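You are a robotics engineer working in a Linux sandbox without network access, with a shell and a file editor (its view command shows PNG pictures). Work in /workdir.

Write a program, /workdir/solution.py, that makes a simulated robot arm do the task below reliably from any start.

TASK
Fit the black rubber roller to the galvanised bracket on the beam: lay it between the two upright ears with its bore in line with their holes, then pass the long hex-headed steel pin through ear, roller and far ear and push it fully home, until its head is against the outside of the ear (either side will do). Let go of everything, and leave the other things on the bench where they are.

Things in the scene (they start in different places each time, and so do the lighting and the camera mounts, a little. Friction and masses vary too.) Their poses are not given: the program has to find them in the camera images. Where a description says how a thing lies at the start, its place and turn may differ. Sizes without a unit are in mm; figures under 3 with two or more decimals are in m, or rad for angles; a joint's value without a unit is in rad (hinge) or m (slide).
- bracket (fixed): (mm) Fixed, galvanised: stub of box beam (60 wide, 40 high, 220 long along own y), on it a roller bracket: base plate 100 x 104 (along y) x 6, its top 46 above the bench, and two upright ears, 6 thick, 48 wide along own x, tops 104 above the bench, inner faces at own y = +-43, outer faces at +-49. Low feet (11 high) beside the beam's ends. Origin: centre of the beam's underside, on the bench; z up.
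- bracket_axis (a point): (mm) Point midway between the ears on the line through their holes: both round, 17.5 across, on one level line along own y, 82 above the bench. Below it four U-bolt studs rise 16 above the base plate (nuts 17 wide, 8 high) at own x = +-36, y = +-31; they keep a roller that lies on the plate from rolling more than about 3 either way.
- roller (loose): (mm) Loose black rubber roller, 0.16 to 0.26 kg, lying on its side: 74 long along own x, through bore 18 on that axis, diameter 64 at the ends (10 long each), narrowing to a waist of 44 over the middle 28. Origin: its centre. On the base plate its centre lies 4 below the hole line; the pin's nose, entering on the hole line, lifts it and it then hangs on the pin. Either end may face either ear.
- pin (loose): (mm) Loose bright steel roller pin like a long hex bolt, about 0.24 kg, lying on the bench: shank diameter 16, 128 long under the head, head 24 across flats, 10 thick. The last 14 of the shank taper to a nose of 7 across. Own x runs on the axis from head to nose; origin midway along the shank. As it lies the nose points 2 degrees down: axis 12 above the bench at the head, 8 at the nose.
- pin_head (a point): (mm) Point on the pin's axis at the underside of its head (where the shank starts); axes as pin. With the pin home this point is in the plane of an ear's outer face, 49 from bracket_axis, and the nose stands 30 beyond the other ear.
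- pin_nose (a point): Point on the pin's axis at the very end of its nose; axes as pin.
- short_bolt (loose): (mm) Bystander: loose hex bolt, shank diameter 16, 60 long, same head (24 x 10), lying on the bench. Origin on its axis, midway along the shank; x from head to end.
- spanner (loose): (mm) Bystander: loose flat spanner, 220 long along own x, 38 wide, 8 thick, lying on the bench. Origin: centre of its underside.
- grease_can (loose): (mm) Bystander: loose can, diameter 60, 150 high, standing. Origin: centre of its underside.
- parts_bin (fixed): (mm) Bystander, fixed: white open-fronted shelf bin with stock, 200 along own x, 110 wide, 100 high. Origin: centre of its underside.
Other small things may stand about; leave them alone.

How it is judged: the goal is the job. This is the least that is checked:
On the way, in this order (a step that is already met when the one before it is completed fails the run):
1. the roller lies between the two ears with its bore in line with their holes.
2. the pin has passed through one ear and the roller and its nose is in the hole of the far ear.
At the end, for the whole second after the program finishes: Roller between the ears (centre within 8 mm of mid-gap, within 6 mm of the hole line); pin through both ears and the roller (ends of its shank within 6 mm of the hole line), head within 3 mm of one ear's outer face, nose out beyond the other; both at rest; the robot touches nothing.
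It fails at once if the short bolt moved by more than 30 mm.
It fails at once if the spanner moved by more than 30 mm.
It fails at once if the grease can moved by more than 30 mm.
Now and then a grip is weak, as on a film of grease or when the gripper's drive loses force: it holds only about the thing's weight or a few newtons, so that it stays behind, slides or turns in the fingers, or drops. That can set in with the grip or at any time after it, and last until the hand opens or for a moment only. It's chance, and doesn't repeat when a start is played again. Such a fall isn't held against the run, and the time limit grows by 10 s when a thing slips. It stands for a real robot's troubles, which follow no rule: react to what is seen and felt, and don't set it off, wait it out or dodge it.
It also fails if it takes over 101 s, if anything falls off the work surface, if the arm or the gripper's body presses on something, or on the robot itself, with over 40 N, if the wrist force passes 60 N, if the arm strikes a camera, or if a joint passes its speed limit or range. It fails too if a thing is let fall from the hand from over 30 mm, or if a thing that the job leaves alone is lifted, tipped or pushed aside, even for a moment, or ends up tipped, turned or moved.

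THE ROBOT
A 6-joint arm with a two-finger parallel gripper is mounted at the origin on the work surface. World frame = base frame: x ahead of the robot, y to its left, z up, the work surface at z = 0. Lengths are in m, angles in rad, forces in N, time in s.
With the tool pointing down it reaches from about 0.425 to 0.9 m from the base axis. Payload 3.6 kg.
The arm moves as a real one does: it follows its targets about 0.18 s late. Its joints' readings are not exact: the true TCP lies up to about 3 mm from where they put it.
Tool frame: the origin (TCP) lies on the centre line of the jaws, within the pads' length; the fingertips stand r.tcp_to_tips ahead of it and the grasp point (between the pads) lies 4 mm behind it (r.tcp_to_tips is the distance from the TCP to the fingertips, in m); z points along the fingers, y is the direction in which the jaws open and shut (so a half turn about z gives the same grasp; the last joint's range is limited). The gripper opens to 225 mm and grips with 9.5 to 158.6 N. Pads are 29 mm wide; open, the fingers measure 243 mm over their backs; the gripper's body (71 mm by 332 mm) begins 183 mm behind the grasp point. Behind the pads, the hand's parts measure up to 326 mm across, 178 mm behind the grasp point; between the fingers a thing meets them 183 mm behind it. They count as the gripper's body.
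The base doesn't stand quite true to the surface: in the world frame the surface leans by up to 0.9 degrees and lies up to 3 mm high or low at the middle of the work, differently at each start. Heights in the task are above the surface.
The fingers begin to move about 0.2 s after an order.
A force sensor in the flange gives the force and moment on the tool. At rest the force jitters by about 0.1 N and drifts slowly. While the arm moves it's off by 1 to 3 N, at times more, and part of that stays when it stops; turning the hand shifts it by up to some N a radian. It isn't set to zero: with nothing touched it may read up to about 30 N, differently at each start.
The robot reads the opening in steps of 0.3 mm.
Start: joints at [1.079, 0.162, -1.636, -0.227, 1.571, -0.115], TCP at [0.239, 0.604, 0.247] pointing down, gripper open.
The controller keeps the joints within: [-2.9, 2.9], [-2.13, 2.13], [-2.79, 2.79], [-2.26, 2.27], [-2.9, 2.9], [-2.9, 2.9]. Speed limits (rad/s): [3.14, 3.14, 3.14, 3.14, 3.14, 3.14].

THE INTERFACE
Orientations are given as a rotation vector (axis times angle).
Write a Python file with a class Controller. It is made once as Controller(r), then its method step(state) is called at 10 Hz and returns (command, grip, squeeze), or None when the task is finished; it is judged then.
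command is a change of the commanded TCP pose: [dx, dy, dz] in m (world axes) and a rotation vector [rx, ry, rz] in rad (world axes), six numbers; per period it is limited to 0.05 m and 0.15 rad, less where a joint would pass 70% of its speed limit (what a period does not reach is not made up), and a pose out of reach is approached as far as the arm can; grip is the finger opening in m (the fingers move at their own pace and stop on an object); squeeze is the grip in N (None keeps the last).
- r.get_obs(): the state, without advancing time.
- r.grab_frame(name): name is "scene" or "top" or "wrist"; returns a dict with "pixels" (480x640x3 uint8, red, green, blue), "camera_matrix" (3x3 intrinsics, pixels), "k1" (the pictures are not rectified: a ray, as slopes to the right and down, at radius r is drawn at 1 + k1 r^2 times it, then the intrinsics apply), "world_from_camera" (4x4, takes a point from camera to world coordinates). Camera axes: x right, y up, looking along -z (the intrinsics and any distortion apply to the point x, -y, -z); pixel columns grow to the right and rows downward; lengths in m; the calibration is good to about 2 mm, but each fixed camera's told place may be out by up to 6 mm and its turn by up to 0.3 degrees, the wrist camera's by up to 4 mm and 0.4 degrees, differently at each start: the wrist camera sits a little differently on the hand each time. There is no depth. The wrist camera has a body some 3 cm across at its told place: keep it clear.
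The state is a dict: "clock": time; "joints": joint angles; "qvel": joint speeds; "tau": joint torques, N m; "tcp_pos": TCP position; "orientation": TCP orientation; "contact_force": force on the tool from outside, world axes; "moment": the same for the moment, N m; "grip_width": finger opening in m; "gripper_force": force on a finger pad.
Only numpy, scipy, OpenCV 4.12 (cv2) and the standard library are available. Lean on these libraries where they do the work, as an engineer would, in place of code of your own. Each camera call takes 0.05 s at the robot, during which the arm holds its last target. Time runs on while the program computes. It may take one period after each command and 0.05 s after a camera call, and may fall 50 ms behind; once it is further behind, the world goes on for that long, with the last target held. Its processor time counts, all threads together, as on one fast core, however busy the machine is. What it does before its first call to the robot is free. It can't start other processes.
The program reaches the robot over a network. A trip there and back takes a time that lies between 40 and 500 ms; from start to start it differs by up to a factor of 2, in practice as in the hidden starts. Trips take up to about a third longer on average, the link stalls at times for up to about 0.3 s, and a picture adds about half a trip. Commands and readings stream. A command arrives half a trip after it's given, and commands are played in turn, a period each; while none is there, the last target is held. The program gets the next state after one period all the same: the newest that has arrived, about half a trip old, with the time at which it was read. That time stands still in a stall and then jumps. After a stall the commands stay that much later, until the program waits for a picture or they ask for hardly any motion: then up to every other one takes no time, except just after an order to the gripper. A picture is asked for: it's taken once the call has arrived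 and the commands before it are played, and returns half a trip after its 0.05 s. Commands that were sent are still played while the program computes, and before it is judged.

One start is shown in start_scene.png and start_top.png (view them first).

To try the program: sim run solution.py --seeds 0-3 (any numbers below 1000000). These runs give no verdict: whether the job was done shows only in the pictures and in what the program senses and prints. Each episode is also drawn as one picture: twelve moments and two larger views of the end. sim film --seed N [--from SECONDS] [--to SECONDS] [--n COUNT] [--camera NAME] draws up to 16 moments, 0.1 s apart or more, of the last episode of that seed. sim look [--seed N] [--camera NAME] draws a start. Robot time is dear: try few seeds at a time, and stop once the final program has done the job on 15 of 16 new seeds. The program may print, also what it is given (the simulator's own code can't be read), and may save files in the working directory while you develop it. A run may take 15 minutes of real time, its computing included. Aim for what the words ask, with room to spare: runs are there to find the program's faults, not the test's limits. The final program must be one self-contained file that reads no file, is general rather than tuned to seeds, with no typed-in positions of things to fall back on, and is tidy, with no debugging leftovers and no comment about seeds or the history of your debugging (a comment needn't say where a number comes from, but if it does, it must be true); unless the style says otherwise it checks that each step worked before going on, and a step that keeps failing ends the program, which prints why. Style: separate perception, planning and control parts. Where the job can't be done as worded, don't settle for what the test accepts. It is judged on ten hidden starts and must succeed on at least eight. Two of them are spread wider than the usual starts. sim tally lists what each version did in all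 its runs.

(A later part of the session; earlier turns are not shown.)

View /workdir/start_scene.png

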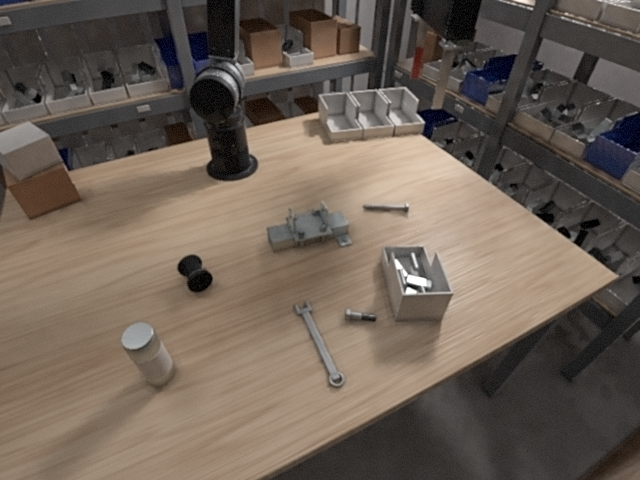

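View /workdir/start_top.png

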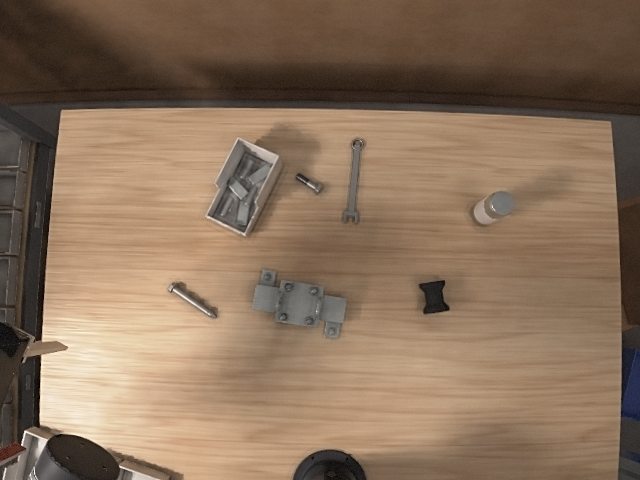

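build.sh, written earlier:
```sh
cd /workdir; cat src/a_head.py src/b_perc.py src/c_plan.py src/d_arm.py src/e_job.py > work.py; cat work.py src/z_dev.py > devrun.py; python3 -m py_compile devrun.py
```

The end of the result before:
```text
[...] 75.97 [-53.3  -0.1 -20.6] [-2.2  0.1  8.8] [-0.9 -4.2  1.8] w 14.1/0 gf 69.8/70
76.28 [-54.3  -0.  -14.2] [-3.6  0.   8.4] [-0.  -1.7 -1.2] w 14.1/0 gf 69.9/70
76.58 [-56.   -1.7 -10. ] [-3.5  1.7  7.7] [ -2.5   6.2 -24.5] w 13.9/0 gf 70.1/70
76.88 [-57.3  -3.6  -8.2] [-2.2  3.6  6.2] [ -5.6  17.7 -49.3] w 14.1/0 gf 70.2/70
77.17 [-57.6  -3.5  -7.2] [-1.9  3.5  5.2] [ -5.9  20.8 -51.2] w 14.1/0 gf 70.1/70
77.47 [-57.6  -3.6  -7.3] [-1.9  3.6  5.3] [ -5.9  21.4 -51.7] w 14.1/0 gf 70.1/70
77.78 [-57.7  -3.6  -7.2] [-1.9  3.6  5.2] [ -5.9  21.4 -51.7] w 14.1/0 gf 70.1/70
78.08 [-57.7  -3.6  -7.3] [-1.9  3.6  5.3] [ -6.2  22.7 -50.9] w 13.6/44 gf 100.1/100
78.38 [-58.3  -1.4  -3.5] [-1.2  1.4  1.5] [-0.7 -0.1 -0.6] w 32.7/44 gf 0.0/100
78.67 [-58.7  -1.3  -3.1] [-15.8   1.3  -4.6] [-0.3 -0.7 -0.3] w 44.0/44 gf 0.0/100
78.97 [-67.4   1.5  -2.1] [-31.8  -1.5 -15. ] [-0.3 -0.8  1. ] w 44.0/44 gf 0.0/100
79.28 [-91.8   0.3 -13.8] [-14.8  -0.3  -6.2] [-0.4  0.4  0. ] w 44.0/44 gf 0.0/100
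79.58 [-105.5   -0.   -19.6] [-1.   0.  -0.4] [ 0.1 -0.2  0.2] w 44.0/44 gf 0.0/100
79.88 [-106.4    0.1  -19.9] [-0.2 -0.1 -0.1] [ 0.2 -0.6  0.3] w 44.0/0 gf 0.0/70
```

```bash
cd /workdir && python3 mkinj.py inj2.py "[('advance_pin',5.5,8,0.02,None)]" && sim run inj2.py --seeds 10 | grep -v "dbg_[lr]"; python3 vs.py data/r_578_1.pkl 62 80 h | awk 'NR%3==0'
```

```text
seed 10: stopped at 111.01 s: out of time (111.01 s, 1.46 s of it while the program computed)
  peaks (forces smoothed over 0.04 s; joint_speed as a share of its limit): {'wrist_N': 29.37, 'joint_speed': 0.41}
  printed:
    side -1 {1: (0.0, 0, 0), -1: (0.0, 0, 0)} {'bracket': [578.57, 0.29, 0.0, 0.0, 0.0, 165.57], 'roller': [393.34, -360.05, 32.0, 0.0, 0.0, 137.93], 'spanner': [772.13, -127.19, 0.0, 0.0, 0.0, 175.79], 'pin': [445.59, 321.02, 10.0, 0.0, 1.9, 166.84]}
    measure_bracket 0.0-6.3 peak 4N 
    pick_roller 6.3-16.0 peak 7N 
        dbg_touch [0.67, 0.46, -1.57, 0.03, 0.01, -0.06]
    lay_roller 16.0-23.3 peak 8N 
        dbg_seat [[-0.37, -2.35, 0.0, -0.0, 0.0, 0.31], 0.9219]
        dbg_tail -0.0005
        dbg_end -0.0007
    pick_pin 25.1-34.3 peak 5N 
        dbg_end -0.0007
    bring_pin 34.3-40.6 peak 6N 
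        dbg_bracket [[-2.55, 0.28, -0.0, -0.0, 0.0, -0.02], 0.9934]
        dbg_nose 0.0011
    gauge_nose 40.6-45.3 peak 5N 
    advance_pin 46.5-57.3 peak 8N 0.0969
    The pin is further out than the hand put it.
    The pin is further out than the hand put it.
    push_head 57.3-70.6 peak 11N 0.046
    The pin stopped 82 mm short of home.
    advance_pin 77.6-82.0 peak 24N 0.0572
    regrip_pin 70.6-82.0 peak 19N 0.0562
    The pin is further out than the hand put it.
    push_head 82.0-91.7 peak 26N 0.0499
    The pin stopped 78 mm short of home.
    data/r_578_1.pkl
    advance_pin 99.2-110.9 peak 27N regrip_pin 91.7-110.9 peak 28N drive_pin_home 57.3-110.9 peak 22N 
seed 10 drawn, picture: /workdir/pics/film_34_10.png
1 run
62.21 [-105.5    0.   -20. ] [ 0. -0. -0.] [-0.3 -0.1 -0.1] w 44.0/0 gf 0.0/70
62.51 [-105.5   -0.   -20. ] [0. 0. 0.] [-0.3 -0.2  0. ] w 25.2/44 gf 70.0/100
62.81 [-105.5   -0.   -20. ] [ 0.  0. -0.] [-0.9 -0.1 -0.1] w 24.7/44 gf 100.0/100
63.10 [-105.5   -0.   -20. ] [-7.8  0.   0. ] [-0.2  0.  -0.3] w 43.8/44 gf 0.0/100
63.41 [-110.2    0.8  -19.5] [-29.4  -0.8  -0.5] [ 0.9 -0.7  0.1] w 44.0/44 gf 0.0/100
63.70 [-132.     1.1  -19.3] [-23.5  -1.1  -0.7] [-1.1 -0.1 -0.2] w 44.0/44 gf 0.0/100
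64.01 [-152.4    0.3  -19.8] [-3.  -0.3 -0.2] [0.1 0.1 0.1] w 44.0/44 gf 0.0/100
64.31 [-155.2    0.1  -20. ] [-0.3 -0.1 -0. ] [-0.3 -0.1 -0.3] w 44.0/0 gf 0.0/70
64.61 [-155.3    0.1  -20. ] [-0.2 -0.1 -0. ] [-0.1 -0.1  0.3] w 44.0/0 gf 0.0/70
64.91 [-155.4    0.1  -20. ] [-0.1 -0.1 -0. ] [ 0.1 -0.4  0.5] w 11.6/0 gf 0.0/70
65.20 [-155.4    0.   -20. ] [ 0.8 -0.   0. ] [-0.4 -0.1  0.3] w 0.6/0 gf 0.0/70
65.51 [-155.4    0.1  -20. ] [ 3.5 -0.1 -0. ] [-0.3  0.1  0.2] w 0.6/0 gf 0.0/70
65.80 [-155.2    0.2  -20. ] [ 3.6 -0.2 -0. ] [-0.6 -0.2  0.1] w 0.6/0 gf 0.0/70
66.10 [-152.1   -0.4  -21.7] [3.2 0.4 1.7] [-0.8  0.4  0.5] w 0.6/0 gf 0.0/70
66.40 [-149.3   -0.7  -21. ] [3.1 0.7 1. ] [-0.8  0.3 -0.3] w 0.6/0 gf 0.0/70
66.71 [-146.8   -0.1  -20.1] [3.3 0.1 0.1] [-1.3  0.2 -0.1] w 0.6/0 gf 0.0/70
67.01 [-144.2   -0.   -20. ] [3.3 0.  0. ] [-1.2  0.  -0. ] w 0.6/0 gf 0.0/70
67.31 [-141.5    0.   -20. ] [ 3.4 -0.   0. ] [-1.   0.3 -0.1] w 0.6/0 gf 0.0/70
67.60 [-138.9    0.   -20. ] [ 3.4 -0.  -0. ] [-1.  -0.2 -0. ] w 0.6/0 gf 0.0/70
67.90 [-136.1    0.   -20. ] [ 3.4 -0.   0. ] [-0.8  0.2  0. ] w 0.6/0 gf 0.0/70
68.21 [-133.4    0.   -20. ] [ 3.4 -0.  -0. ] [-1.2 -0.2 -0.4] w 0.6/0 gf 0.0/70
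68.50 [-130.8    0.   -20. ] [ 3.4 -0.   0. ] [-0.8  0.2  0.3] w 0.6/0 gf 0.0/70
68.81 [-128.    0.  -20.] [ 4.8 -0.  -0. ] [-1.1 -0.1  0.1] w 0.6/0 gf 0.0/70
69.10 [-124.6   -0.   -20. ] [6.1 0.  0. ] [-1.6  0.1 -0.1] w 0.6/0 gf 0.0/70
69.40 [-119.8    0.   -20. ] [ 6.2 -0.  -0. ] [-0.8  0.1 -0.6] w 0.6/0 gf 0.2/70
69.70 [-115.2    0.   -19.9] [ 6.4 -0.  -0.1] [-2.9  0.6 -0.2] w 0.6/0 gf 1.0/70
70.01 [-110.2    0.   -19.9] [ 6.2 -0.  -0.1] [-3.1 -0.   0.2] w 0.6/0 gf 1.0/70
70.30 [-106.5   -0.1  -19.8] [-2.1  0.1 -0.2] [-13.4   0.5  -1.9] w 0.6/0 gf 6.3/70
70.59 [-105.6   -0.5  -19.5] [-8.8  0.5 -0.5] [-16.6   1.3  -2.8] w 0.6/44 gf 8.5/100
70.91 [-111.2    1.1  -17.8] [-3.3 -1.1 -2.2] [-0.7  0.5  0.7] w 0.6/44 gf 0.0/100
71.20 [-113.8    0.3  -19.6] [-0.6 -0.3 -0.4] [-1.1  0.6 -0.4] w 31.9/44 gf 0.0/100
71.51 [-114.3    0.   -20. ] [14. -0. -1.] [-0.2  0.4  0.2] w 44.0/44 gf 0.0/100
71.81 [-105.1    0.   -20.9] [30.9 -0.  -2. ] [ 0.7 -0.5  0.2] w 44.0/44 gf 0.0/100
72.09 [-82.8  -0.2 -22.8] [22.7  0.2 -1.1] [ 0.2  0.2 -0.3] w 44.0/44 gf 0.0/100
72.41 [-63.1  -0.2 -24. ] [3.  0.2 0.1] [-0.6  0.1  0.1] w 44.0/44 gf 0.0/100
72.71 [-60.2   0.1 -23.8] [ 0.  -0.1 -0. ] [-0.3  0.1 -0.4] w 44.0/44 gf 0.0/100
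73.01 [-60.    0.1 -23.8] [-0.1 -0.1 -0. ] [-0.4  0.   0.1] w 44.0/0 gf 0.0/20
73.31 [-60.    0.  -23.9] [-0.1 -0.  -0. ] [-0.3 -0.2  0.6] w 24.9/0 gf 0.0/20
73.61 [-60.    0.1 -23.9] [-0.5 -0.1  1.1] [-0.6 -1.1 -0.9] w 14.7/0 gf 20.1/20
73.90 [-60.5  -0.2 -24.1] [-1.8  0.2  5.9] [ 0.5 -1.4 -1.1] w 14.7/0 gf 20.1/20
74.20 [-62.6  -0.1 -20.8] [-2.1  0.1  9. ] [-1.7  0.3 -1.8] w 14.7/0 gf 20.1/20
74.51 [-63.7   0.  -13.9] [-3.3 -0.   8. ] [-0.2 -0.8 -2.3] w 14.7/0 gf 20.1/20
74.80 [-65.8   0.   -7.7] [-2.5 -0.   5.5] [ 0.4 -0.8 -1.6] w 14.7/0 gf 20.1/20
75.10 [-67.6   0.   -3.3] [-2.9 -0.   1.3] [ 1.2 -0.9 -1.7] w 14.7/0 gf 20.1/20
75.41 [-68.9  -0.   -2.1] [-7.6  0.   0.1] [ 0.5 -0.6 -1.9] w 14.7/0 gf 20.1/20
75.70 [-72.   -1.3  -2.1] [-9.3  1.3  0.1] [ 1.2  0.7 -3.7] w 14.7/0 gf 20.1/20
76.01 [-79.8   0.7  -0.7] [-7.4 -0.7 -1.3] [ 0.7 -1.8 -1.7] w 14.7/0 gf 20.1/20
76.29 [-85.4   0.4  -1.7] [-7.8 -0.4 -0.4] [ 1.2 -0.9 -2.1] w 14.7/0 gf 20.1/20
76.61 [-91.6   0.1  -1.9] [-5.9 -0.1 -0.1] [-0.3 -0.8 -2. ] w 14.7/0 gf 20.3/20
76.91 [-96.9   0.1  -1.9] [-0.6 -0.1 -0.1] [-0.6 -0.1 -1.3] w 14.7/0 gf 20.3/20
77.20 [-97.5   0.   -2. ] [ 0. -0. -0.] [-0.3  0.2 -1.8] w 14.7/0 gf 20.3/20
77.51 [-97.5   0.   -2. ] [-0. -0.  0.] [-0.1 -0.1 -1.6] w 14.7/0 gf 20.3/20
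77.81 [-97.5   0.   -2. ] [ 1.8 -0.  -0. ] [-0.1  0.3 -1.5] w 14.7/0 gf 20.3/20
78.10 [-97.5   0.   -2. ] [ 3.6 -0.  -0. ] [-0.4  0.2 -1.7] w 14.7/0 gf 20.3/20
78.41 [-96.2   0.6  -2. ] [ 3.6 -0.6  0. ] [-1.2 -0.2 -1.5] w 14.7/0 gf 20.2/20
78.70 [-93.3  -0.3  -3.6] [3.1 0.3 1.6] [-1.8 -0.  -1.6] w 14.7/0 gf 20.1/20
79.00 [-90.7  -0.8  -2.8] [3.2 0.8 0.8] [-2.   0.3 -1.9] w 14.7/0 gf 20.1/20
79.30 [-88.2  -0.2  -2.2] [3.4 0.2 0.2] [-1.7 -0.1 -2. ] w 14.7/0 gf 20.1/20
79.61 [-85.6  -0.1  -2.1] [4.9 0.1 0.1] [-1.2 -0.4 -1.9] w 14.7/0 gf 20.1/20
79.91 [-82.  -0.  -2.] [6.1 0.  0. ] [-2.  -0.3 -2.4] w 14.7/0 gf 20.1/20
```

```bash
cd /workdir && sed -i 's/^REGRIP_SQUEEZE = 20.0 .*/REGRIP_SQUEEZE = 50.0  # lighter, so that a pin that binds in the ear turns in the pads/' src/e_job.py && sh build.sh && python3 mkinj.py inj2.py "[('advance_pin',5.5,8,0.02,None)]" && sim run inj2.py --seeds 10 | grep -v "dbg_[lr]"; python3 vs.py data/r_578_1.pkl 72 86 h | awk 'NR%3==0'
```

```text
seed 10: ran (82.73 s, 1.48 s of it while the program computed)
  peaks (forces smoothed over 0.04 s; joint_speed as a share of its limit): {'wrist_N': 43.86, 'joint_speed': 0.4}
  printed:
    side -1 {1: (0.0, 0, 0), -1: (0.0, 0, 0)} {'bracket': [578.57, 0.29, 0.0, 0.0, 0.0, 165.57], 'roller': [393.34, -360.05, 32.0, 0.0, 0.0, 137.93], 'spanner': [772.13, -127.19, 0.0, 0.0, 0.0, 175.79], 'pin': [445.59, 321.02, 10.0, 0.0, 1.9, 166.84]}
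    measure_bracket 0.0-6.3 peak 4N 
    pick_roller 6.3-15.9 peak 7N 
        dbg_touch [0.72, 0.52, -1.53, 0.03, 0.02, -0.07]
    lay_roller 15.9-23.2 peak 16N 
        dbg_seat [[-0.12, -2.23, -0.0, 0.0, 0.0, 0.34], 0.9062]
        dbg_tail -0.0002
        dbg_end -0.0007
    pick_pin 24.9-34.3 peak 5N 
        dbg_end -0.0005
    bring_pin 34.3-40.6 peak 6N 
        dbg_bracket [[-2.6, 0.44, 0.0, 0.0, 0.0, 0.01], 0.9934]
        dbg_nose 0.0007
    gauge_nose 40.6-45.6 peak 3N 
    advance_pin 46.8-56.5 peak 6N 0.0969
    The pin is further out than the hand put it.
    push_head 56.5-63.3 peak 7N 0.0545
    The pin stopped 74 mm short of home.
    advance_pin 68.7-68.7 peak 0N 0.0515
    regrip_pin 63.3-68.7 peak 46N 0.0505
    push_head 68.7-78.6 peak 46N 0.128
    drive_pin_home 56.5-78.6 peak 42N 
        dbg_seat [[4.73, -1.23, 0.0, 0.0, 0.0, -1.3], 0.9697]
    Done: the pin is home through both ears and the roller.
    data/r_578_1.pkl
seed 10 drawn, picture: /workdir/pics/film_35_10.png
1 run
72.29 [-101.2    0.2  -21.1] [ 6.  -0.2  1.1] [-2.2 -0.5 -0.7] w 0.6/0 gf 0.5/70
72.59 [-96.5   0.1 -20.1] [ 6.1 -0.1  0.1] [-2.2 -0.3 -0.8] w 0.6/0 gf 0.6/70
72.89 [-91.8   0.1 -19.9] [ 6.2 -0.1 -0.1] [-3.5 -0.5  0.4] w 0.6/0 gf 1.2/70
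73.19 [-87.2   0.2 -19.7] [ 6.4 -0.2 -0.3] [-5.7  0.3  1.6] w 0.6/0 gf 2.3/70
73.49 [-82.1  -0.1 -20.1] [6.1 0.1 0.1] [-3.8 -0.3  1.3] w 0.6/0 gf 1.5/70
73.78 [-77.3  -0.2 -20.2] [6.1 0.2 0.2] [-3.2  0.1  0.3] w 0.6/0 gf 1.0/70
74.09 [-72.2  -0.1 -20.1] [5.8 0.1 0.1] [-2.8 -0.4  0.2] w 0.6/0 gf 0.8/70
74.38 [-67.6  -0.1 -20.1] [4.4 0.1 0.1] [-2.6  0.  -0.7] w 0.6/0 gf 0.7/70
74.68 [-63.5  -0.  -20. ] [3. 0. 0.] [-2.1  0.  -0.7] w 0.6/0 gf 0.6/70
74.99 [-61.1   0.  -20. ] [ 3.3 -0.   0. ] [-1.7  0.2 -0.4] w 0.6/0 gf 0.6/70
75.29 [-58.5   0.  -20. ] [ 3.3 -0.   0. ] [-1.9 -0.3  0.1] w 0.6/0 gf 0.5/70
75.59 [-55.7  -0.1 -20.1] [3.3 0.1 0.1] [-2.2 -0.2 -0.7] w 0.6/0 gf 0.7/70
75.88 [-53.3  -0.2 -20.1] [5.6 0.2 0.1] [-4.9 -0.2 -2.4] w 0.6/0 gf 1.8/70
76.18 [-48.9  -0.  -20.1] [6.  0.  0.1] [-3.9 -0.2 -2. ] w 0.6/0 gf 1.5/70
76.49 [-44.  -0. -20.] [5.9 0.  0. ] [-3.1  0.3 -2.3] w 0.6/0 gf 1.2/70
76.79 [-39.2   0.  -20. ] [ 6. -0. -0.] [-3.4  0.4 -1.5] w 0.6/0 gf 1.2/70
77.09 [-34.5  -0.  -20. ] [6. 0. 0.] [-3.1  0.6 -1.5] w 0.6/0 gf 1.2/70
77.38 [-29.9  -0.1 -20. ] [2.1 0.1 0. ] [-3.   0.7 -1.9] w 0.6/0 gf 1.2/70
77.69 [-28.2  -0.1 -20.1] [2.5 0.1 0.1] [-3.5  0.5 -1.9] w 0.6/0 gf 1.2/70
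77.98 [-26.3  -0.1 -20. ] [2.8 0.1 0. ] [-3.5  0.5 -1.9] w 0.6/0 gf 1.2/70
78.29 [-24.5  -0.1 -20. ] [-2.1  0.1 -0. ] [-10.7   1.2  -4. ] w 0.6/0 gf 4.9/70
78.59 [-24.5  -0.1 -19.9] [-9.5  0.1 -0.1] [-12.6   1.9  -4.8] w 0.6/0 gf 5.8/70
78.88 [-30.6  -0.3 -18.5] [-7.9  0.2  1.2] [-0.6  0.   0.5] w 0.6/74 gf 0.0/100
79.18 [-37.8   0.  -18.5] [-0.7 -0.3 31.6] [-0.1  0.3 -0.4] w 0.6/74 gf 0.0/100
79.49 [-38.5  -0.8   2. ] [-0.1  0.3 47.4] [-1.5 -1.6 -2.4] w 34.1/74 gf 0.0/100
79.79 [-38.7  -0.5  38.4] [ 2.6  0.  21. ] [-0.4  0.2 -0.7] w 71.7/74 gf 0.0/100
80.09 [-38.4  -1.1  57.3] [28.5  0.6  2.2] [-1.4 -0.5 -0.4] w 74.0/74 gf 0.0/100
80.39 [-18.8   1.8  62.1] [35.2 -2.3 -2.6] [-1.2  0.   0.9] w 74.0/74 gf 0.0/100
80.68 [10.1 -1.5 59. ] [8.8 1.1 0.5] [ 0.1  0.2 -0.1] w 74.0/74 gf 0.0/100
80.98 [18.5 -0.8 59.3] [0.4 0.4 0.2] [-0.7 -0.1 -0.5] w 74.0/74 gf 0.0/100
```

```bash
cd /workdir && cp -r src src_dev && python3 - <<'E'
import re
def edit(p,f):
    s=open(p).read(); s=f(s); open(p,'w').write(s)
def nodbg(s):
    s=s.replace("self.dbg_tail = offset =","offset =")
    s=s.replace("touched = yield from arm.feel(-UP, 19","yield from arm.feel(-UP, 19")
    return "".join(l for l in s.splitlines(True) if "dbg" not in l)
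for p in "a_head b_perc c_plan d_arm e_job".split(): edit(f"src/{p}.py",nodbg)
edit("src/a_head.py",lambda s:s.replace("(0, 8))]\n\n\n\ndef pad","(0, 8))]\n\n\ndef pad"))
E
sh build.sh; cp work.py solution.py
python3 - <<'E'
import re,ast
s=open('/workdir/solution.py').read()
t=ast.parse(s)
names=set()
for n in ast.walk(t):
    if isinstance(n,(ast.FunctionDef,ast.ClassDef)): names.add(n.name)
    if isinstance(n,ast.Name) and isinstance(n.ctx,ast.Store): names.add(n.id)
    if isinstance(n,ast.Attribute) and isinstance(n.ctx,ast.Store): names.add(n.attr)
    if isinstance(n,ast.arg): names.add(n.arg)
    if isinstance(n,ast.alias): names.add(n.asname or n.name)
for n in sorted(names):
    if len(re.findall(r'\b'+n+r'\b',s))<2: print('unused',n)
print([ (i+1,len(l)) for i,l in enumerate(s.splitlines()) if len(l)>120])
E
python3 -m pyflakes solution.py 2>&1 | head; grep -n "^# ====" -B3 solution.py | head -60
```

```text
unused Controller
unused ROLLER_HALF_LENGTH
[]
16-
17-cv2.setNumThreads(1)
18-
19:# ======================================================================================
20-# Geometry and part models
21:# ======================================================================================
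--
126-    return fingers + slides + [box((0, 37), (-100, 100), (-197, -200))]
127-
128-
129:# ======================================================================================
130-# Perception
131:# ======================================================================================
--
500-        return sample(self.views[0].grey, self.views[0].project(points)[None])[0]
501-
502-
503:# ======================================================================================
504-# Planning
505:# ======================================================================================
--
678-            for a in np.interp(np.r_[0, ease(2.2)], (0, 1), (np.radians(80), np.arcsin(TRIAL_LIFT / radius)))]
679-
680-
681:# ======================================================================================
682-# Control: the arm
683:# ======================================================================================
--
857-        return progress
858-
859-
860:# ======================================================================================
861-# Control: the job
862:# ======================================================================================
```

```bash
cd /workdir && sed -i '/^ROLLER_HALF_LENGTH/d' src/a_head.py && sh build.sh && cp work.py solution.py && sim run solution.py --seeds 20-23
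```

```text
seed 20: ran (69.39 s, 1.62 s of it while the program computed)
  peaks (forces smoothed over 0.04 s; joint_speed as a share of its limit): {'wrist_N': 37.24, 'joint_speed': 0.54}
  printed:
    Done: the pin is home through both ears and the roller.
seed 21: ran (67.02 s, 1.52 s of it while the program computed)
  peaks (forces smoothed over 0.04 s; joint_speed as a share of its limit): {'wrist_N': 15.51, 'joint_speed': 0.56}
  printed:
    Done: the pin is home through both ears and the roller.
seed 22: ran (71.53 s, 1.58 s of it while the program computed)
  peaks (forces smoothed over 0.04 s; joint_speed as a share of its limit): {'wrist_N': 18.89, 'joint_speed': 0.44}
  printed:
    Done: the pin is home through both ears and the roller.
seed 23: ran (65.38 s, 1.47 s of it while the program computed)
  peaks (forces smoothed over 0.04 s; joint_speed as a share of its limit): {'wrist_N': 25.62, 'joint_speed': 0.5}
  printed:
    Done: the pin is home through both ears and the roller.
seed 20 drawn, picture: /workdir/pics/film_39_20.png
seed 21 drawn, picture: /workdir/pics/film_39_21.png
seed 22 drawn, picture: /workdir/pics/film_39_22.png
seed 23 drawn, picture: /workdir/pics/film_39_23.png
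4 run
```

View /workdir/pics/film_39_20.png

```bash
cd /workdir && sim tally | tail -4; python3 -c "
import cv2; print(cv2.imread('pics/film_39_20.png').shape)"
```

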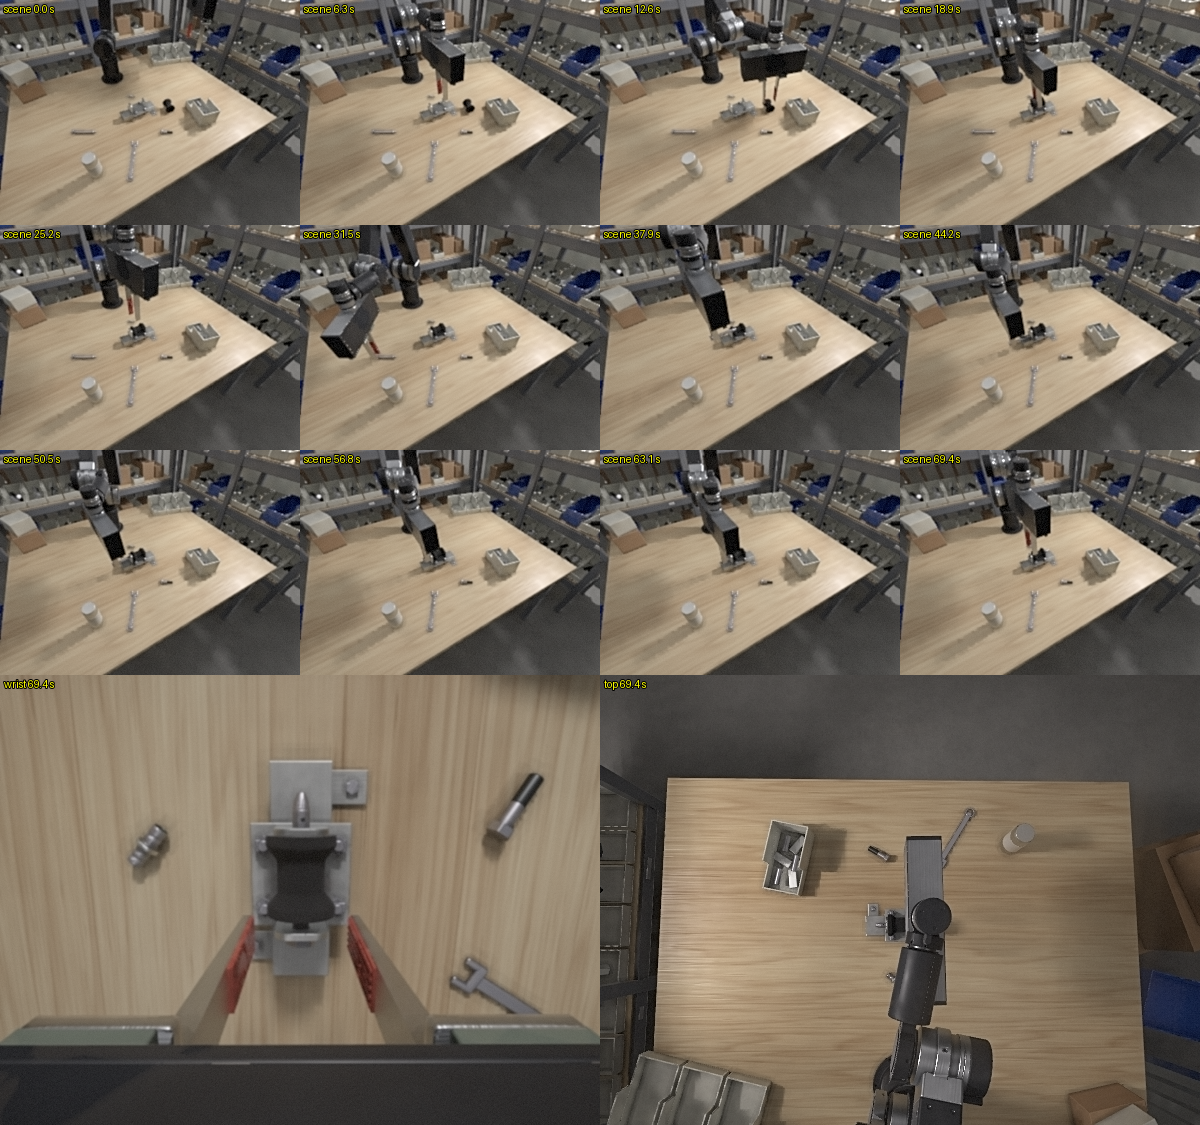

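```text
version 15, inj2.py: 1 runs, on seeds 10; peak wrist force 56 N, highest fall 2 mm, largest shift of a thing to be left alone 0 mm
version 16, inj2.py: 1 runs, on seeds 10; peak wrist force 29 N, highest fall 1 mm, largest shift of a thing to be left alone 0 mm
version 17, inj2.py: 1 runs, on seeds 10; peak wrist force 44 N, highest fall 2 mm, largest shift of a thing to be left alone 0 mm
version 18, solution.py as it stands: 4 runs, on seeds 20-23; peak wrist force 37 N, highest fall 2 mm, largest shift of a thing to be left alone 0 mm
(1125, 1200, 3)
```

```bash
cd /workdir && cat > ends.py <<'E'
import sys,cv2,numpy as np
t=[]
for f in sys.argv[1:]:
    im=cv2.imread(f)[675:1125,:600][40:360,140:460]; im=cv2.resize(im,None,fx=1.25,fy=1.25); cv2.putText(im,f[5:],(5,15),0,.5,(0,0,255),1); t.append(im)
while len(t)%4: t.append(0*t[0])
cv2.imwrite('m.png',np.vstack([np.hstack(t[i:i+4]) for i in range(0,len(t),4)]))
E
python3 ends.py pics/film_39_2[0-3].png; sim run devrun.py --seeds 20
```

View /workdir/m.png

```text
seed 20: ran (69.98 s, 1.67 s of it while the program computed)
  peaks (forces smoothed over 0.04 s; joint_speed as a share of its limit): {'wrist_N': 27.64, 'joint_speed': 0.54}
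  printed:
    side -1  {'bracket': [476.28, -0.51, 0.0, 0.0, 0.0, 1.05], 'roller': [541.54, 193.52, 32.0, 0.0, 0.0, 166.41], 'spanner': [761.41, -175.5, 0.0, 0.0, 0.0, 149.08], 'pin': [463.73, -344.28, 10.0, 0.0, 1.9, 61.32]}
    measure_bracket 0.0-6.8 peak 13N 
    pick_roller 6.8-15.9 peak 9N 
    lay_roller 15.9-21.8 peak 31N 
    pick_pin 23.6-33.9 peak 13N 
    bring_pin 33.9-37.7 peak 4N 
    gauge_nose 37.7-45.0 peak 8N 
    advance_pin 46.4-58.7 peak 22N 0.0955
    push_head 58.7-65.8 peak 20N 0.1269
    drive_pin_home 58.7-65.8 peak 20N 
    Done: the pin is home through both ears and the roller.
    data/r_474_4.pkl
seed 20 drawn, picture: /workdir/pics/film_40_20.png
1 run
```

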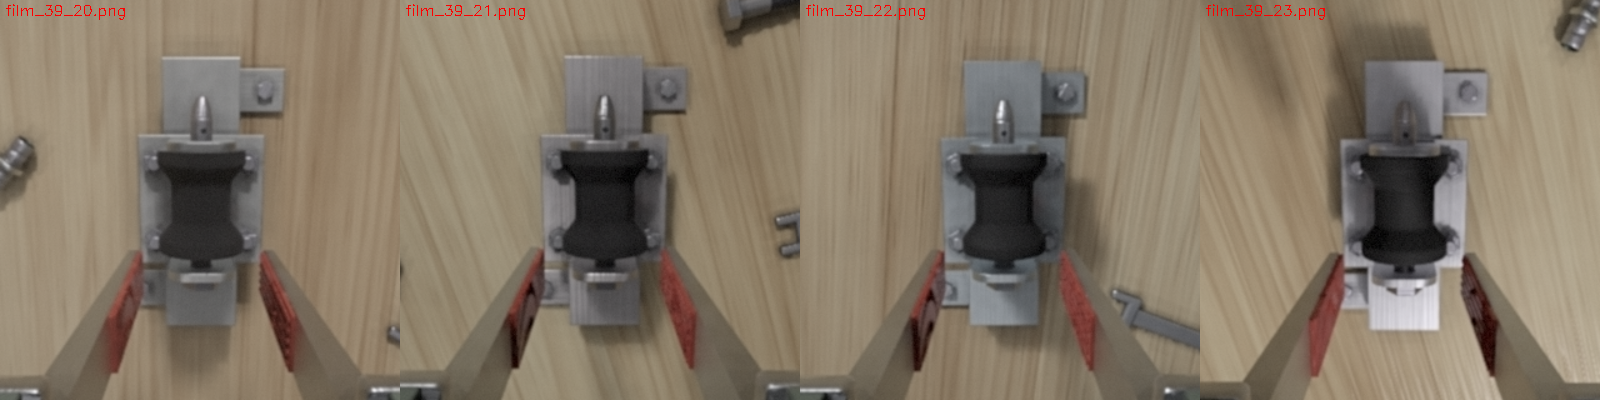

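```bash
cd /workdir && python3 vs.py data/r_474_4.pkl 18.3 22.5 h; echo; python3 vs.py data/r_474_4.pkl 46 66 h | awk 'NR%4==0'
```

```text
18.30 [49.3 -2.2 90.8] [  0.8   0.5 -57.6] [0. 0. 0.] w 43.5/0 gf 87.4/40
18.40 [49.5 -2.2 76.5] [  0.8   0.6 -55. ] [ 0.8  0.8 -0.4] w 43.5/0 gf 87.4/40
18.48 [49.6 -2.2 64.4] [  0.8   0.6 -52.1] [0.2 1.9 0.5] w 43.5/0 gf 87.4/40
18.60 [49.8 -2.1 47.8] [  0.7   0.6 -41.6] [ 2.1 -0.1 -1.1] w 43.5/0 gf 87.4/40
18.70 [49.9 -2.  34.8] [  0.6   0.5 -30.8] [ 0.6  0.5 -1.2] w 43.5/0 gf 87.4/40
18.80 [50.  -1.8 23.5] [  0.5   0.3 -19.5] [ 0.2  1.2 -2.1] w 43.5/0 gf 87.4/40
18.88 [50.1 -1.7 16.1] [  0.4   0.2 -12.1] [ 1.   0.8 -1.9] w 43.5/0 gf 87.4/40
19.00 [50.3 -1.6  9.2] [ 0.2  0.1 -5.2] [ 0.6  0.2 -0.8] w 43.5/0 gf 87.4/40
19.09 [50.3 -1.6  6.4] [ 0.2  0.1 -2.4] [ 0.9  0.9 -0.3] w 43.5/0 gf 87.4/40
19.19 [50.3 -1.6  5. ] [ 0.2  0.1 -1. ] [ 0.8  0.3 -0.3] w 43.5/0 gf 87.4/40
19.30 [50.3 -1.6  4.4] [ 0.2  0.1 -0.4] [ 0.9  0.4 -0.2] w 43.5/0 gf 87.4/40
19.40 [50.3 -1.6  4.1] [ 0.2  0.1 -0.1] [1.  0.8 0. ] w 43.5/0 gf 87.4/40
19.50 [50.1 -1.5  4. ] [ 0.4  0.  -0.6] [ 0.9  0.8 -0.4] w 43.5/0 gf 87.4/40
19.60 [50.  -1.4  3.9] [ 0.5 -0.  -1.1] [1.1 0.5 0.1] w 43.5/0 gf 87.4/40
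19.70 [50.  -1.4  3.9] [ 0.5 -0.  -1.7] [ 1.2  0.6 -0.2] w 43.5/0 gf 87.4/40
19.80 [50.  -1.4  3.6] [ 0.5 -0.  -2. ] [1.2 0.6 0.1] w 43.5/0 gf 87.4/40
19.90 [50.  -1.4  3.1] [ 0.5 -0.1 -2.1] [ 1.1  0.8 -0.1] w 43.5/0 gf 87.4/40
19.98 [50.1 -1.4  2.7] [ 0.5 -0.1 -2.3] [ 0.7  0.4 -0.1] w 43.5/0 gf 87.4/40
20.10 [50.  -1.4  2. ] [ 0.5 -0.1 -2.2] [1.1 1.1 0.2] w 43.5/0 gf 87.4/40
20.20 [50.  -1.4  1.4] [ 0.5 -0.1 -2.2] [ 0.9  0.8 -0.3] w 43.5/0 gf 87.4/40
20.30 [50.  -1.4  0.8] [ 0.5 -0.1 -2.2] [1.3 0.9 0.1] w 43.5/0 gf 87.4/40
20.40 [50.1 -1.4  0.2] [ 0.5 -0.1 -2.2] [ 1.2  1.2 -0. ] w 43.5/0 gf 87.4/40
20.49 [50.1 -1.4 -0.4] [ 0.5 -0.1 -2.2] [ 1.1  0.6 -0.1] w 43.5/0 gf 87.4/40
20.59 [50.1 -1.4 -1. ] [ 0.5 -0.  -2.2] [ 1.   0.8 -0.3] w 43.5/0 gf 87.4/40
20.70 [50.1 -1.4 -1.6] [ 0.5 -0.1 -2.2] [ 0.3  1.  -0.1] w 43.5/0 gf 87.4/40
20.80 [50.1 -1.4 -2.2] [ 0.5 -0.1 -2.2] [ 0.7  0.4 -0.4] w 43.5/0 gf 87.4/40
20.90 [50.1 -1.4 -2.8] [ 0.5 -0.1 -2.2] [ 0.6  1.3 -0.1] w 43.5/0 gf 87.4/40
20.99 [50.1 -1.4 -3.3] [ 0.5 -0.  -2.3] [ 0.6  0.7 -0.2] w 43.5/0 gf 87.4/40
21.10 [50.1 -1.4 -4. ] [ 0.5 -0.  -2.2] [0.8 0.5 0.1] w 43.5/0 gf 87.4/40
21.20 [50.1 -1.4 -4.5] [ 0.5 -0.   0. ] [0.1 3.7 4.6] w 43.5/74 gf 87.3/100
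21.30 [50.  -1.8 -4.8] [0.6 0.3 0.2] [ 0.8  5.2 10.7] w 43.5/74 gf 85.9/100
21.38 [50.  -2.2 -4.9] [0.6 0.7 0.3] [ 2.2 14.3 24.9] w 42.9/74 gf 144.3/100
21.49 [50.  -2.2 -4.9] [0.6 0.8 0.3] [ 2.5 14.7 25.4] w 42.9/74 gf 144.4/100
21.58 [50.  -2.1 -5. ] [0.6 0.7 0.4] [0.8 4.6 0.6] w 46.3/74 gf 19.5/100
21.69 [50.  -2.  -5.1] [0.6 0.6 0.5] [0.5 3.8 0.6] w 59.6/74 gf 6.1/100
21.79 [50. -2. -5.] [0.6 0.6 3. ] [0.8 1.8 1.1] w 71.2/74 gf 1.3/100
21.90 [50.  -2.1 -5. ] [0.5 0.6 9.7] [1.1 1.3 1.2] w 73.7/74 gf 0.0/100
22.00 [50.1 -1.3 -5.5] [ 0.2 -0.2 19.9] [-0.   0.9  2.1] w 74.0/74 gf 0.0/100
22.08 [50.4  0.4 -6.5] [-0.2 -2.  32.4] [0.5 0.1 0.5] w 74.0/74 gf 0.0/100
22.19 [50.8  3.  -4.8] [-0.7 -4.6 42.9] [ 1.3  1.2 -0.5] w 74.0/74 gf 0.0/100
22.29 [50.5  1.6  2.9] [-0.5 -3.3 46.6] [ 0.7 -0.8 -0.1] w 74.0/74 gf 0.0/100
22.40 [50.3  0.8 13.5] [-0.4 -2.6 45.8] [ 0.1 -0.1  0.6] w 74.0/74 gf 0.0/100
22.50 [50.1  0.5 24.5] [-0.3 -2.3 41.5] [ 0.5 -0.2  1.7] w 74.0/74 gf 0.0/100

46.30 [-118.4   -2.6   -0.5] [-0.2 -0.2  0.2] [ 0.4  0.8 -0.2] w 15.0/0 gf 70.0/70
46.69 [-118.5   -2.7   -0.3] [2.7 0.  0. ] [-0.   0.9 -0.3] w 15.0/0 gf 70.0/70
47.10 [-118.2   -3.3    0.8] [ 4.1  0.6 -1.1] [-0.4  1.   0.2] w 15.0/0 gf 70.0/70
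47.50 [-114.9   -3.6    0.7] [ 3.1  1.  -0.9] [-0.4  0.8 -0.2] w 15.0/0 gf 70.0/70
47.90 [-111.1   -1.9   -0.7] [ 2.9 -0.7  0.5] [-0.   0.4  0.3] w 15.0/0 gf 70.0/70
48.30 [-108.    -2.4   -0.3] [ 3.4 -0.1  0.1] [-1.4  1.6  0.2] w 15.0/0 gf 70.0/70
48.70 [-104.5   -2.2   -0.4] [ 3.5 -0.2  0.2] [-2.2  4.8  0.5] w 15.0/0 gf 70.1/70
49.10 [-101.1   -1.9   -0.4] [ 3.4 -0.1  0.3] [-3.4  7.1  0.9] w 15.0/0 gf 70.2/70
49.50 [-97.5  -1.2  -0.6] [ 3.3 -0.3  0.5] [-2.   6.1  1.5] w 15.0/0 gf 70.2/70
49.90 [-94.4  -1.   -0.3] [ 3.5 -0.2  0.3] [-2.   5.8  1.8] w 15.0/0 gf 70.1/70
50.30 [-91.2  -0.8  -0.2] [ 3.5 -0.1  0.2] [-1.8  4.9  1.3] w 15.0/0 gf 70.1/70
50.70 [-87.8  -0.8  -0.1] [3.9 0.2 0. ] [-1.9  5.4  2.1] w 15.0/0 gf 70.1/70
51.10 [-83.7  -0.7   0. ] [6.2 0.4 0. ] [-2.1  4.6  3. ] w 15.0/0 gf 70.1/70
51.50 [-77.3  -0.5   0.2] [5.9 0.4 0. ] [-2.5  4.4  3.6] w 15.0/0 gf 70.0/70
51.90 [-71.3  -0.3   0.3] [6.3 0.4 0. ] [-3.5  4.   5. ] w 15.0/0 gf 70.0/70
52.30 [-65.7  -0.3   0.8] [ 6.3  0.6 -0.2] [-11.    4.9   6.4] w 15.0/0 gf 70.0/70
52.68 [-62.4  -0.2   1.6] [ 4.7  0.9 -0.7] [-19.4   5.8   7. ] w 15.0/0 gf 70.0/70
53.10 [-60.9  -0.1   2. ] [ 3.6  0.9 -1. ] [-18.4   3.7   5.2] w 15.0/0 gf 70.0/70
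53.50 [-60.4  -0.1   2.3] [ 4.4  1.  -1.1] [-18.1   3.4   4. ] w 15.0/0 gf 70.0/70
53.90 [-58.6   0.1   2.2] [ 6.2  0.9 -0.9] [-9.6  1.1  3.8] w 15.0/0 gf 70.0/70
54.30 [-53.7   0.1   2.2] [ 6.3  1.  -0.6] [-6.6  1.4  5.3] w 15.0/0 gf 70.0/70
54.68 [-48.1   0.1   2.3] [ 6.3  1.  -0.5] [-5.1  0.8  7.4] w 15.0/0 gf 70.0/70
55.08 [-42.6   0.1   2.7] [ 5.5  1.1 -0.5] [-6.9  1.3  9.2] w 15.0/0 gf 70.0/70
55.50 [-38.    0.    3.2] [ 5.1  1.2 -0.7] [-8.6  1.4  9. ] w 15.0/0 gf 70.0/70
55.90 [-33.8  -0.    3.6] [ 5.6  1.3 -0.7] [-9.2  0.9  8.2] w 15.0/0 gf 70.0/70
56.30 [-29.3   0.    4.1] [ 5.7  1.3 -0.8] [-8.7  0.   8.7] w 15.0/0 gf 70.0/70
56.70 [-24.8   0.    4.4] [ 3.   1.3 -0.9] [-8.2 -0.7  8.5] w 15.0/0 gf 70.0/70
57.10 [-22.8   0.1   4.7] [ 3.5  1.3 -0.8] [-6.8 -1.   5.7] w 15.0/0 gf 70.0/70
57.50 [-20.4   0.1   4.8] [ 3.5  1.3 -0.8] [-5.9 -1.6  4.8] w 15.0/0 gf 70.0/70
57.90 [-17.7   0.1   5. ] [ 3.5  1.3 -0.9] [-5.6 -1.5  5.4] w 15.0/0 gf 70.0/70
58.29 [-16.    0.1   5.2] [ 1.8  1.3 -1. ] [-16.9  -3.5  -0.4] w 15.0/0 gf 75.3/70
58.69 [-15.9   0.1   5.3] [ 1.8  1.2 -1. ] [-17.3  -4.8  -2.8] w 15.0/44 gf 75.9/100
59.10 [-15.9   0.    5.3] [ 1.8  1.3 -1. ] [-16.6  -4.8   3.2] w 20.2/44 gf 7.6/100
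59.50 [-15.2   0.5   4.9] [-14.    0.4  -4.5] [-8.8  2.4  5.1] w 44.0/44 gf 3.3/100
59.89 [-27.1  -1.    2.6] [-32.8   1.1 -10.1] [ 1.1 -0.3  1.8] w 44.0/44 gf 0.0/100
60.30 [-58.   -0.1  -7.1] [-3.9  0.1 -0.9] [-0.2  0.3  1.6] w 44.0/44 gf 0.0/100
60.69 [-61.8  -0.   -8. ] [-0.1  0.  -0. ] [0.4 0.4 1.6] w 44.0/0 gf 0.0/70
61.10 [-61.9   0.   -8. ] [-0. -0.  0.] [-0.   0.2  1.5] w 38.5/0 gf 0.0/70
61.49 [-61.9   0.   -8. ] [-0. -0.  0.] [0.5 0.2 1.9] w 0.6/0 gf 0.0/70
61.90 [-61.9  -0.   -8. ] [ 3.6  0.  -0. ] [0.5 0.4 1.9] w 0.6/0 gf 0.0/70
62.29 [-59.5   0.8  -8.9] [ 3.4 -0.8  0.9] [0.6 0.8 1.7] w 0.6/0 gf 0.0/70
62.69 [-55.8   0.7  -9.4] [ 3.3 -0.7  1.4] [-0.5  0.9  1.3] w 0.6/0 gf 0.2/70
63.10 [-52.7   0.2  -8.3] [ 5.9 -0.2  0.3] [-2.3  0.9 -0.3] w 0.6/0 gf 1.1/70
63.50 [-46.9   0.1  -8. ] [ 6.3 -0.1  0. ] [-1.3  1.7  0.3] w 0.6/0 gf 1.0/70
63.89 [-40.8   0.2  -8.1] [ 6.4 -0.2  0.1] [-2.3  1.4  0.8] w 0.6/0 gf 1.0/70
64.30 [-34.4   0.2  -8.1] [ 6.3 -0.2  0.1] [-2.1  1.5  0.3] w 0.6/0 gf 1.0/70
64.63 [-29.3   0.   -8. ] [ 2.6 -0.  -0. ] [-1.3  1.7  0.8] w 0.6/0 gf 1.0/70
65.10 [-27.4   0.1  -8. ] [ 2.8 -0.1  0. ] [-1.8  1.5  0.7] w 0.6/0 gf 1.0/70
65.50 [-25.6   0.1  -8. ] [-2.1 -0.1 -0. ] [-13.2   1.   -2.2] w 0.6/0 gf 6.6/70
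65.88 [-25.7   0.1  -7.8] [-12.3  -0.1  -0.2] [-0.3  0.9  1.1] w 0.6/0 gf 0.1/70
```

```bash
cd /workdir && python3 vs.py data/r_474_4.pkl 39 46.5 h | awk 'NR%2==0'; cat t5.py; cat vs.py; python3 - <<'E'
import pickle,numpy as np
from work import *
np.set_printoptions(precision=2,suppress=True,linewidth=200)
L=pickle.load(open('data/r_474_4.pkl','rb'))
for k,T in L['places'].items(): print(k,T[:3,3]*1e3,np.degrees(Rotation.from_matrix(T[:3,:3]).as_euler('xyz')))
print(L['E'][:3,3]*1e3,np.degrees(rotvec_of(L['E'])))
for i,f in enumerate(L['frames']): print(i,f[0],round(f[1],1),f[3][:3,3]*1e3,f[4])
for s in L['states'][::25]: print(round(s[0]['clock'],1),s[0]['joints'],s[0]['tcp_pos']*1e3, np.degrees(Rotation.from_rotvec(s[0]['orientation']).as_euler('xyz')))
E
```

```text
39.11 [-119.5   -3.   112.1] [  0.3   1.1 -49.4] [ 0.2  1.  -1. ] w 15.0/0 gf 70.0/70
39.31 [-119.8   -3.2   93.6] [  1.    1.5 -66.4] [0.4 0.6 0.3] w 15.0/0 gf 70.0/70
39.50 [-119.7   -3.3   63.8] [  1.2   1.7 -68.2] [ 0.5 -0.3 -0.5] w 15.0/0 gf 70.0/70
39.70 [-119.4   -3.3   29.2] [  1.1   1.7 -53.2] [-0.3  1.3 -1. ] w 15.0/0 gf 70.0/70
39.91 [-118.9   -2.9   -2.2] [  0.7   1.4 -24.7] [ 0.8 -1.5 -2. ] w 15.0/0 gf 70.0/70
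40.11 [-118.6   -2.5  -19.7] [ 0.3  1.  -7.2] [ 0.7 -0.5 -1.2] w 15.0/0 gf 70.0/70
40.31 [-118.5   -2.4  -24.8] [ 0.2  0.8 -2. ] [-0.2  0.4  2.9] w 15.0/0 gf 70.0/70
40.50 [-118.5   -2.3  -25.8] [ 0.2  0.8 -1. ] [-0.6 -0.5  5.5] w 15.0/0 gf 70.0/70
40.71 [-118.3   -2.1  -26.3] [ 0.1  0.6 -0.5] [-0.8 -0.8  6.5] w 15.0/0 gf 70.0/70
40.91 [-118.3   -2.1  -26.4] [-0.   0.5  4.7] [-0.7 -1.   6.9] w 15.0/0 gf 70.0/70
41.10 [-118.3   -2.1  -26.4] [-0.   0.5  6.6] [-1.1 -1.   6.8] w 15.0/0 gf 70.0/70
41.31 [-117.     1.   -26.6] [-1.3 -2.6  6.7] [-3.3 -1.1  5.9] w 15.0/0 gf 70.0/70
41.51 [-117.     2.   -24.6] [-1.3 -3.5  4.7] [-0.4  0.1  0.2] w 15.0/0 gf 70.0/70
41.71 [-118.     0.2  -21.8] [-0.3 -1.7  1.9] [ 0.5 -0.1 -1.3] w 15.0/0 gf 70.0/70
41.90 [-118.5   -0.9  -20.4] [ 0.2 -0.7  0.5] [ 0.1 -0.  -1.1] w 15.0/0 gf 70.0/70
42.11 [-118.7   -1.2  -19.9] [ 0.4 -0.3  0.1] [ 0.2  0.  -1.4] w 15.0/0 gf 70.0/70
42.23 [-118.8   -1.2  -19.9] [ 0.4 -0.3  0. ] [-0.   0.1 -1.4] w 15.0/0 gf 70.0/70
42.51 [-118.4   -1.5  -19.8] [ 0.1 -0.1 -0.4] [-0.1  0.  -1.2] w 15.0/0 gf 70.0/70
43.00 [-118.3   -1.5  -19.8] [-0.  -0.  -1.2] [ 0.3 -0.1 -1.3] w 15.0/0 gf 70.0/70
43.20 [-118.2   -1.5  -19.9] [-0.  -0.  -1.6] [ 0.1  0.1 -1.3] w 15.0/0 gf 70.0/70
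43.40 [-118.2   -1.6  -19.8] [-0.   0.  -1.6] [ 0.4  0.8 -2.3] w 15.0/0 gf 70.0/70
43.60 [-119.    -3.   -18.9] [ 0.8  1.5 -2.6] [-0.2  0.6 -1.3] w 15.0/0 gf 70.0/70
43.80 [-119.    -3.   -19.9] [ 0.7  1.4 -1.6] [ 0.4 -0.2 -1.3] w 15.0/0 gf 70.0/70
44.00 [-119.    -2.9  -20.3] [ 0.7  1.4 -1.6] [ 0.3  0.3 -0.9] w 15.0/0 gf 70.0/70
44.20 [-118.7   -2.3  -21. ] [ 0.4  0.8 -1.4] [ 0.  -0.1 -1.1] w 15.0/0 gf 70.0/70
44.40 [-118.4   -1.8  -21.8] [ 0.1  0.2 -1.4] [-0.1 -0.2 -0.7] w 15.0/0 gf 70.0/70
44.59 [-118.3   -1.6  -22.5] [ 0.   0.  -1.5] [ 0.2 -0.1 -0.9] w 15.0/0 gf 70.0/70
44.79 [-118.2   -1.6  -23.3] [ 0.   0.  -1.5] [-0.   0.2 -0.5] w 15.0/0 gf 70.0/70
45.00 [-118.3   -1.6  -24.1] [-0.  -0.1  2.5] [0.  0.4 0.7] w 15.0/0 gf 70.0/70
45.20 [-118.2   -1.8  -24.6] [-0.2 -0.5 15.9] [-0.1 -0.6  2.4] w 15.0/0 gf 70.0/70
45.39 [-116.8    2.3  -24.9] [-1.7 -5.1 24.6] [-3.   0.3 -2.4] w 15.0/0 gf 70.0/70
45.60 [-116.     1.5  -13.7] [-2.5 -4.2 13.4] [-0.2  0.3 -1.3] w 15.0/0 gf 70.0/70
45.79 [-116.6    0.5   -6.3] [-1.9 -3.2  6. ] [ 0.3 -0.4 -0.5] w 15.0/0 gf 70.0/70
46.00 [-117.8   -1.7   -2.1] [-0.7 -1.   1.8] [-0.2 -0.5 -0.6] w 15.0/0 gf 70.0/70
46.20 [-118.3   -2.4   -0.8] [-0.3 -0.3  0.5] [ 0.4  0.3 -1.1] w 15.0/0 gf 70.0/70
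46.38 [-118.4   -2.6   -0.4] [-0.1 -0.1  0.2] [-0.1  0.3 -0.7] w 15.0/0 gf 70.0/70
from dev import *
exec(open('src/c_plan.py').read())
import sys
ims=[]
for n in sys.argv[1:]:
    L=pickle.load(open(n,'rb')); _,t,f,H,w=[x for x in L['frames'] if x[0]=='lay_roller'][0]
    v=View(f); v.correct(L['E']); v.hide(hand_model(w),H); seat=roller_seat(hole_frame(L['places']['bracket'],L['side']))
    r=fit_outline(ROLLER,rubber_contrast,seat,[v],(5*MM,5*MM,0,0,0,.05),(6,3,2,2),within=.024); print(show(inverse(seat)@r.pose),r.support)
    v.rgb=255*(v.rgb/255)**.6
    ims+= [draw(v,ROLLER,seat,5,contrast=rubber_contrast),draw(v,ROLLER,r.pose,5,contrast=rubber_contrast)]
tile(ims,2)
from dev import *
import sys
L=pickle.load(open(sys.argv[1],'rb')); a,b=float(sys.argv[2]),float(sys.argv[3]); f0=None
np.set_printoptions(precision=1)
Rm=np.eye(3); o=np.zeros(3)
if len(sys.argv)>4:
    h=L['places']['bracket']@pose((0,L['side']*.049,.082),(0,0,-L['side']*np.pi/2)); Rm=h[:3,:3]; o=h[:3,3]
for s,T,op,sq in L['states']:
    if a<=s['clock']<=b:
        f0=s['contact_force'] if f0 is None else f0
        print('%.2f'%s['clock'],(s['tcp_pos']-o)@Rm*1e3,(T[:3,3]-s['tcp_pos'])@Rm*1e3,(s['contact_force']-f0)@Rm,'w %.1f/%.0f gf %.1f/%.0f'%(s['grip_width']*1e3,op*1e3,s['gripper_force'],sq))
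bracket [474.83   4.35 -10.46] [-0.59 -0.27  1.4 ]
roller [540.81 197.21  24.43] [ -0.26   0.15 166.5 ]
spanner [ 761.41 -175.5     0.  ] [  0.     0.   149.08]
pin [ 462.42 -335.62    9.8 ] [-0.48  2.22 61.29]
[-1.15  0.14 -3.79] [ 0.07  0.05 -0.28]
0 measure_bracket 4.8 [475.64  44.83 250.54] 0.062048000000000006
1 measure_bracket 6.8 [475.36  44.11 130.  ] 0.062048000000000006
2 pick_roller 10.4 [541.46 193.87 189.94] 0.062048000000000006
3 pick_roller 12.3 [540.64 197.3   74.85] 0.062048000000000006
4 lay_roller 23.6 [475.74   6.31 139.78] 0.073959
5 pick_pin 28.1 [ 440.78 -385.44  189.78] 0.062048000000000006
6 pick_pin 30.5 [ 439.85 -377.12   42.37] 0.034071000000000004
7 pick_pin 33.9 [ 438.83 -378.56   33.06] 0.014958
8 bring_pin 37.7 [ 579.96 -159.9   190.02] 0.014958
9 gauge_nose 42.8 [ 480.17 -162.2    53.45] 0.014958
10 push_head 68.6 [475.2  -24.78 140.02] 0.073959
0.0 [ 1.08  0.16 -1.64 -0.23  1.57 -0.12] [239.04 604.17 246.03] [-179.99    0.05   68.41]
3.7 [ 0.04 -0.21 -1.98 -0.21  1.57  1.34] [486.94  95.87 252.51] [-179.62   -0.09  -74.46]
6.5 [-0.06 -0.12 -2.3  -0.61  1.57  1.49] [475.39  44.06 130.26] [-179.99   -0.06  -89.03]
9.5 [ 0.19  0.01 -1.97 -0.41  1.57  0.54] [535.54 176.72 191.61] [179.96   0.13 -20.4 ]
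12.6 [ 0.22  0.21 -2.16 -0.79  1.57  0.45] [540.55 197.29  74.72] [-179.96    0.    -13.49]
15.1 [ 0.22  0.28 -2.2  -0.9   1.57  0.46] [537.1  195.66  38.02] [179.7    0.4  -13.55]
17.6 [-0.12 -0.22 -2.12 -0.35  1.56  1.37] [484.12  14.26 209.6 ] [-179.3    -0.58  -85.33]
20.1 [-0.14 -0.   -2.42 -0.85  1.56  1.41] [475.8    6.28  73.52] [-179.79   -0.62  -88.63]
22.6 [-0.14 -0.09 -2.35 -0.7   1.56  1.41] [473.89   6.54 107.45] [179.95  -0.58 -88.63]
25.3 [-0.22 -0.19 -2.15 -0.4   1.56  1.02] [484.84 -34.67 191.76] [-179.85   -0.48  -71.36]
27.8 [-0.85  0.06 -1.93 -0.41  1.57 -1.92] [ 440.65 -384.99  189.71] [-179.89   -0.05   61.31]
31.2 [-0.84  0.31 -2.22 -0.96  1.57 -1.91] [ 439.89 -377.21   31.55] [179.45   0.4   61.37]
33.7 [-0.84  0.3  -2.21 -0.95  1.57 -1.91] [ 438.75 -378.48   32.93] [179.54   0.31  61.34]
36.4 [-0.59  0.06 -1.92 -0.42  1.58 -1.96] [ 532.09 -261.38  193.65] [179.32  -0.5   78.53]
39.2 [-0.47 -0.13 -2.15 -0.47  1.56 -2.06] [ 481.42 -162.52  178.82] [179.37   0.75  91.4 ]
41.7 [-0.47  0.12 -2.38 -0.94  1.56 -2.06] [ 478.41 -161.96   51.51] [179.94   0.57  91.4 ]
44.5 [-0.47  0.12 -2.38 -0.94  1.56 -2.06] [ 480.26 -162.25   51.15] [179.72   0.59  91.4 ]
47.0 [-0.54  0.07 -2.29 -0.75  1.65 -2.13] [ 481.49 -162.35   73.79] [179.65  -5.38  91.43]
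49.5 [-0.5   0.06 -2.31 -0.76  1.65 -2.1 ] [ 479.22 -141.28   72.48] [179.83  -5.42  91.45]
52.0 [-0.45  0.03 -2.34 -0.77  1.66 -2.05] [ 477.55 -113.61   73.14] [179.71  -5.41  91.42]
54.5 [-0.42  0.02 -2.36 -0.77  1.66 -2.02] [476.78 -94.75  74.79] [179.61  -5.32  91.38]
57.0 [-0.37 -0.   -2.38 -0.77  1.66 -1.96] [476.13 -67.11  76.88] [179.57  -5.28  91.39]
59.5 [-0.35 -0.01 -2.38 -0.77  1.66 -1.95] [475.48 -58.95  77.11] [179.62  -5.3   91.38]
62.0 [-0.37  0.05 -2.41 -0.89  1.56 -1.96] [ 477.11 -105.69   64.62] [179.74   0.59  91.4 ]
64.5 [-0.31  0.04 -2.42 -0.89  1.56 -1.9 ] [476.38 -75.42  64.37] [179.74   0.62  91.39]
67.0 [-0.32 -0.08 -2.32 -0.67  1.56 -1.92] [476.95 -83.23 117.56] [179.84   0.51  91.38]
```

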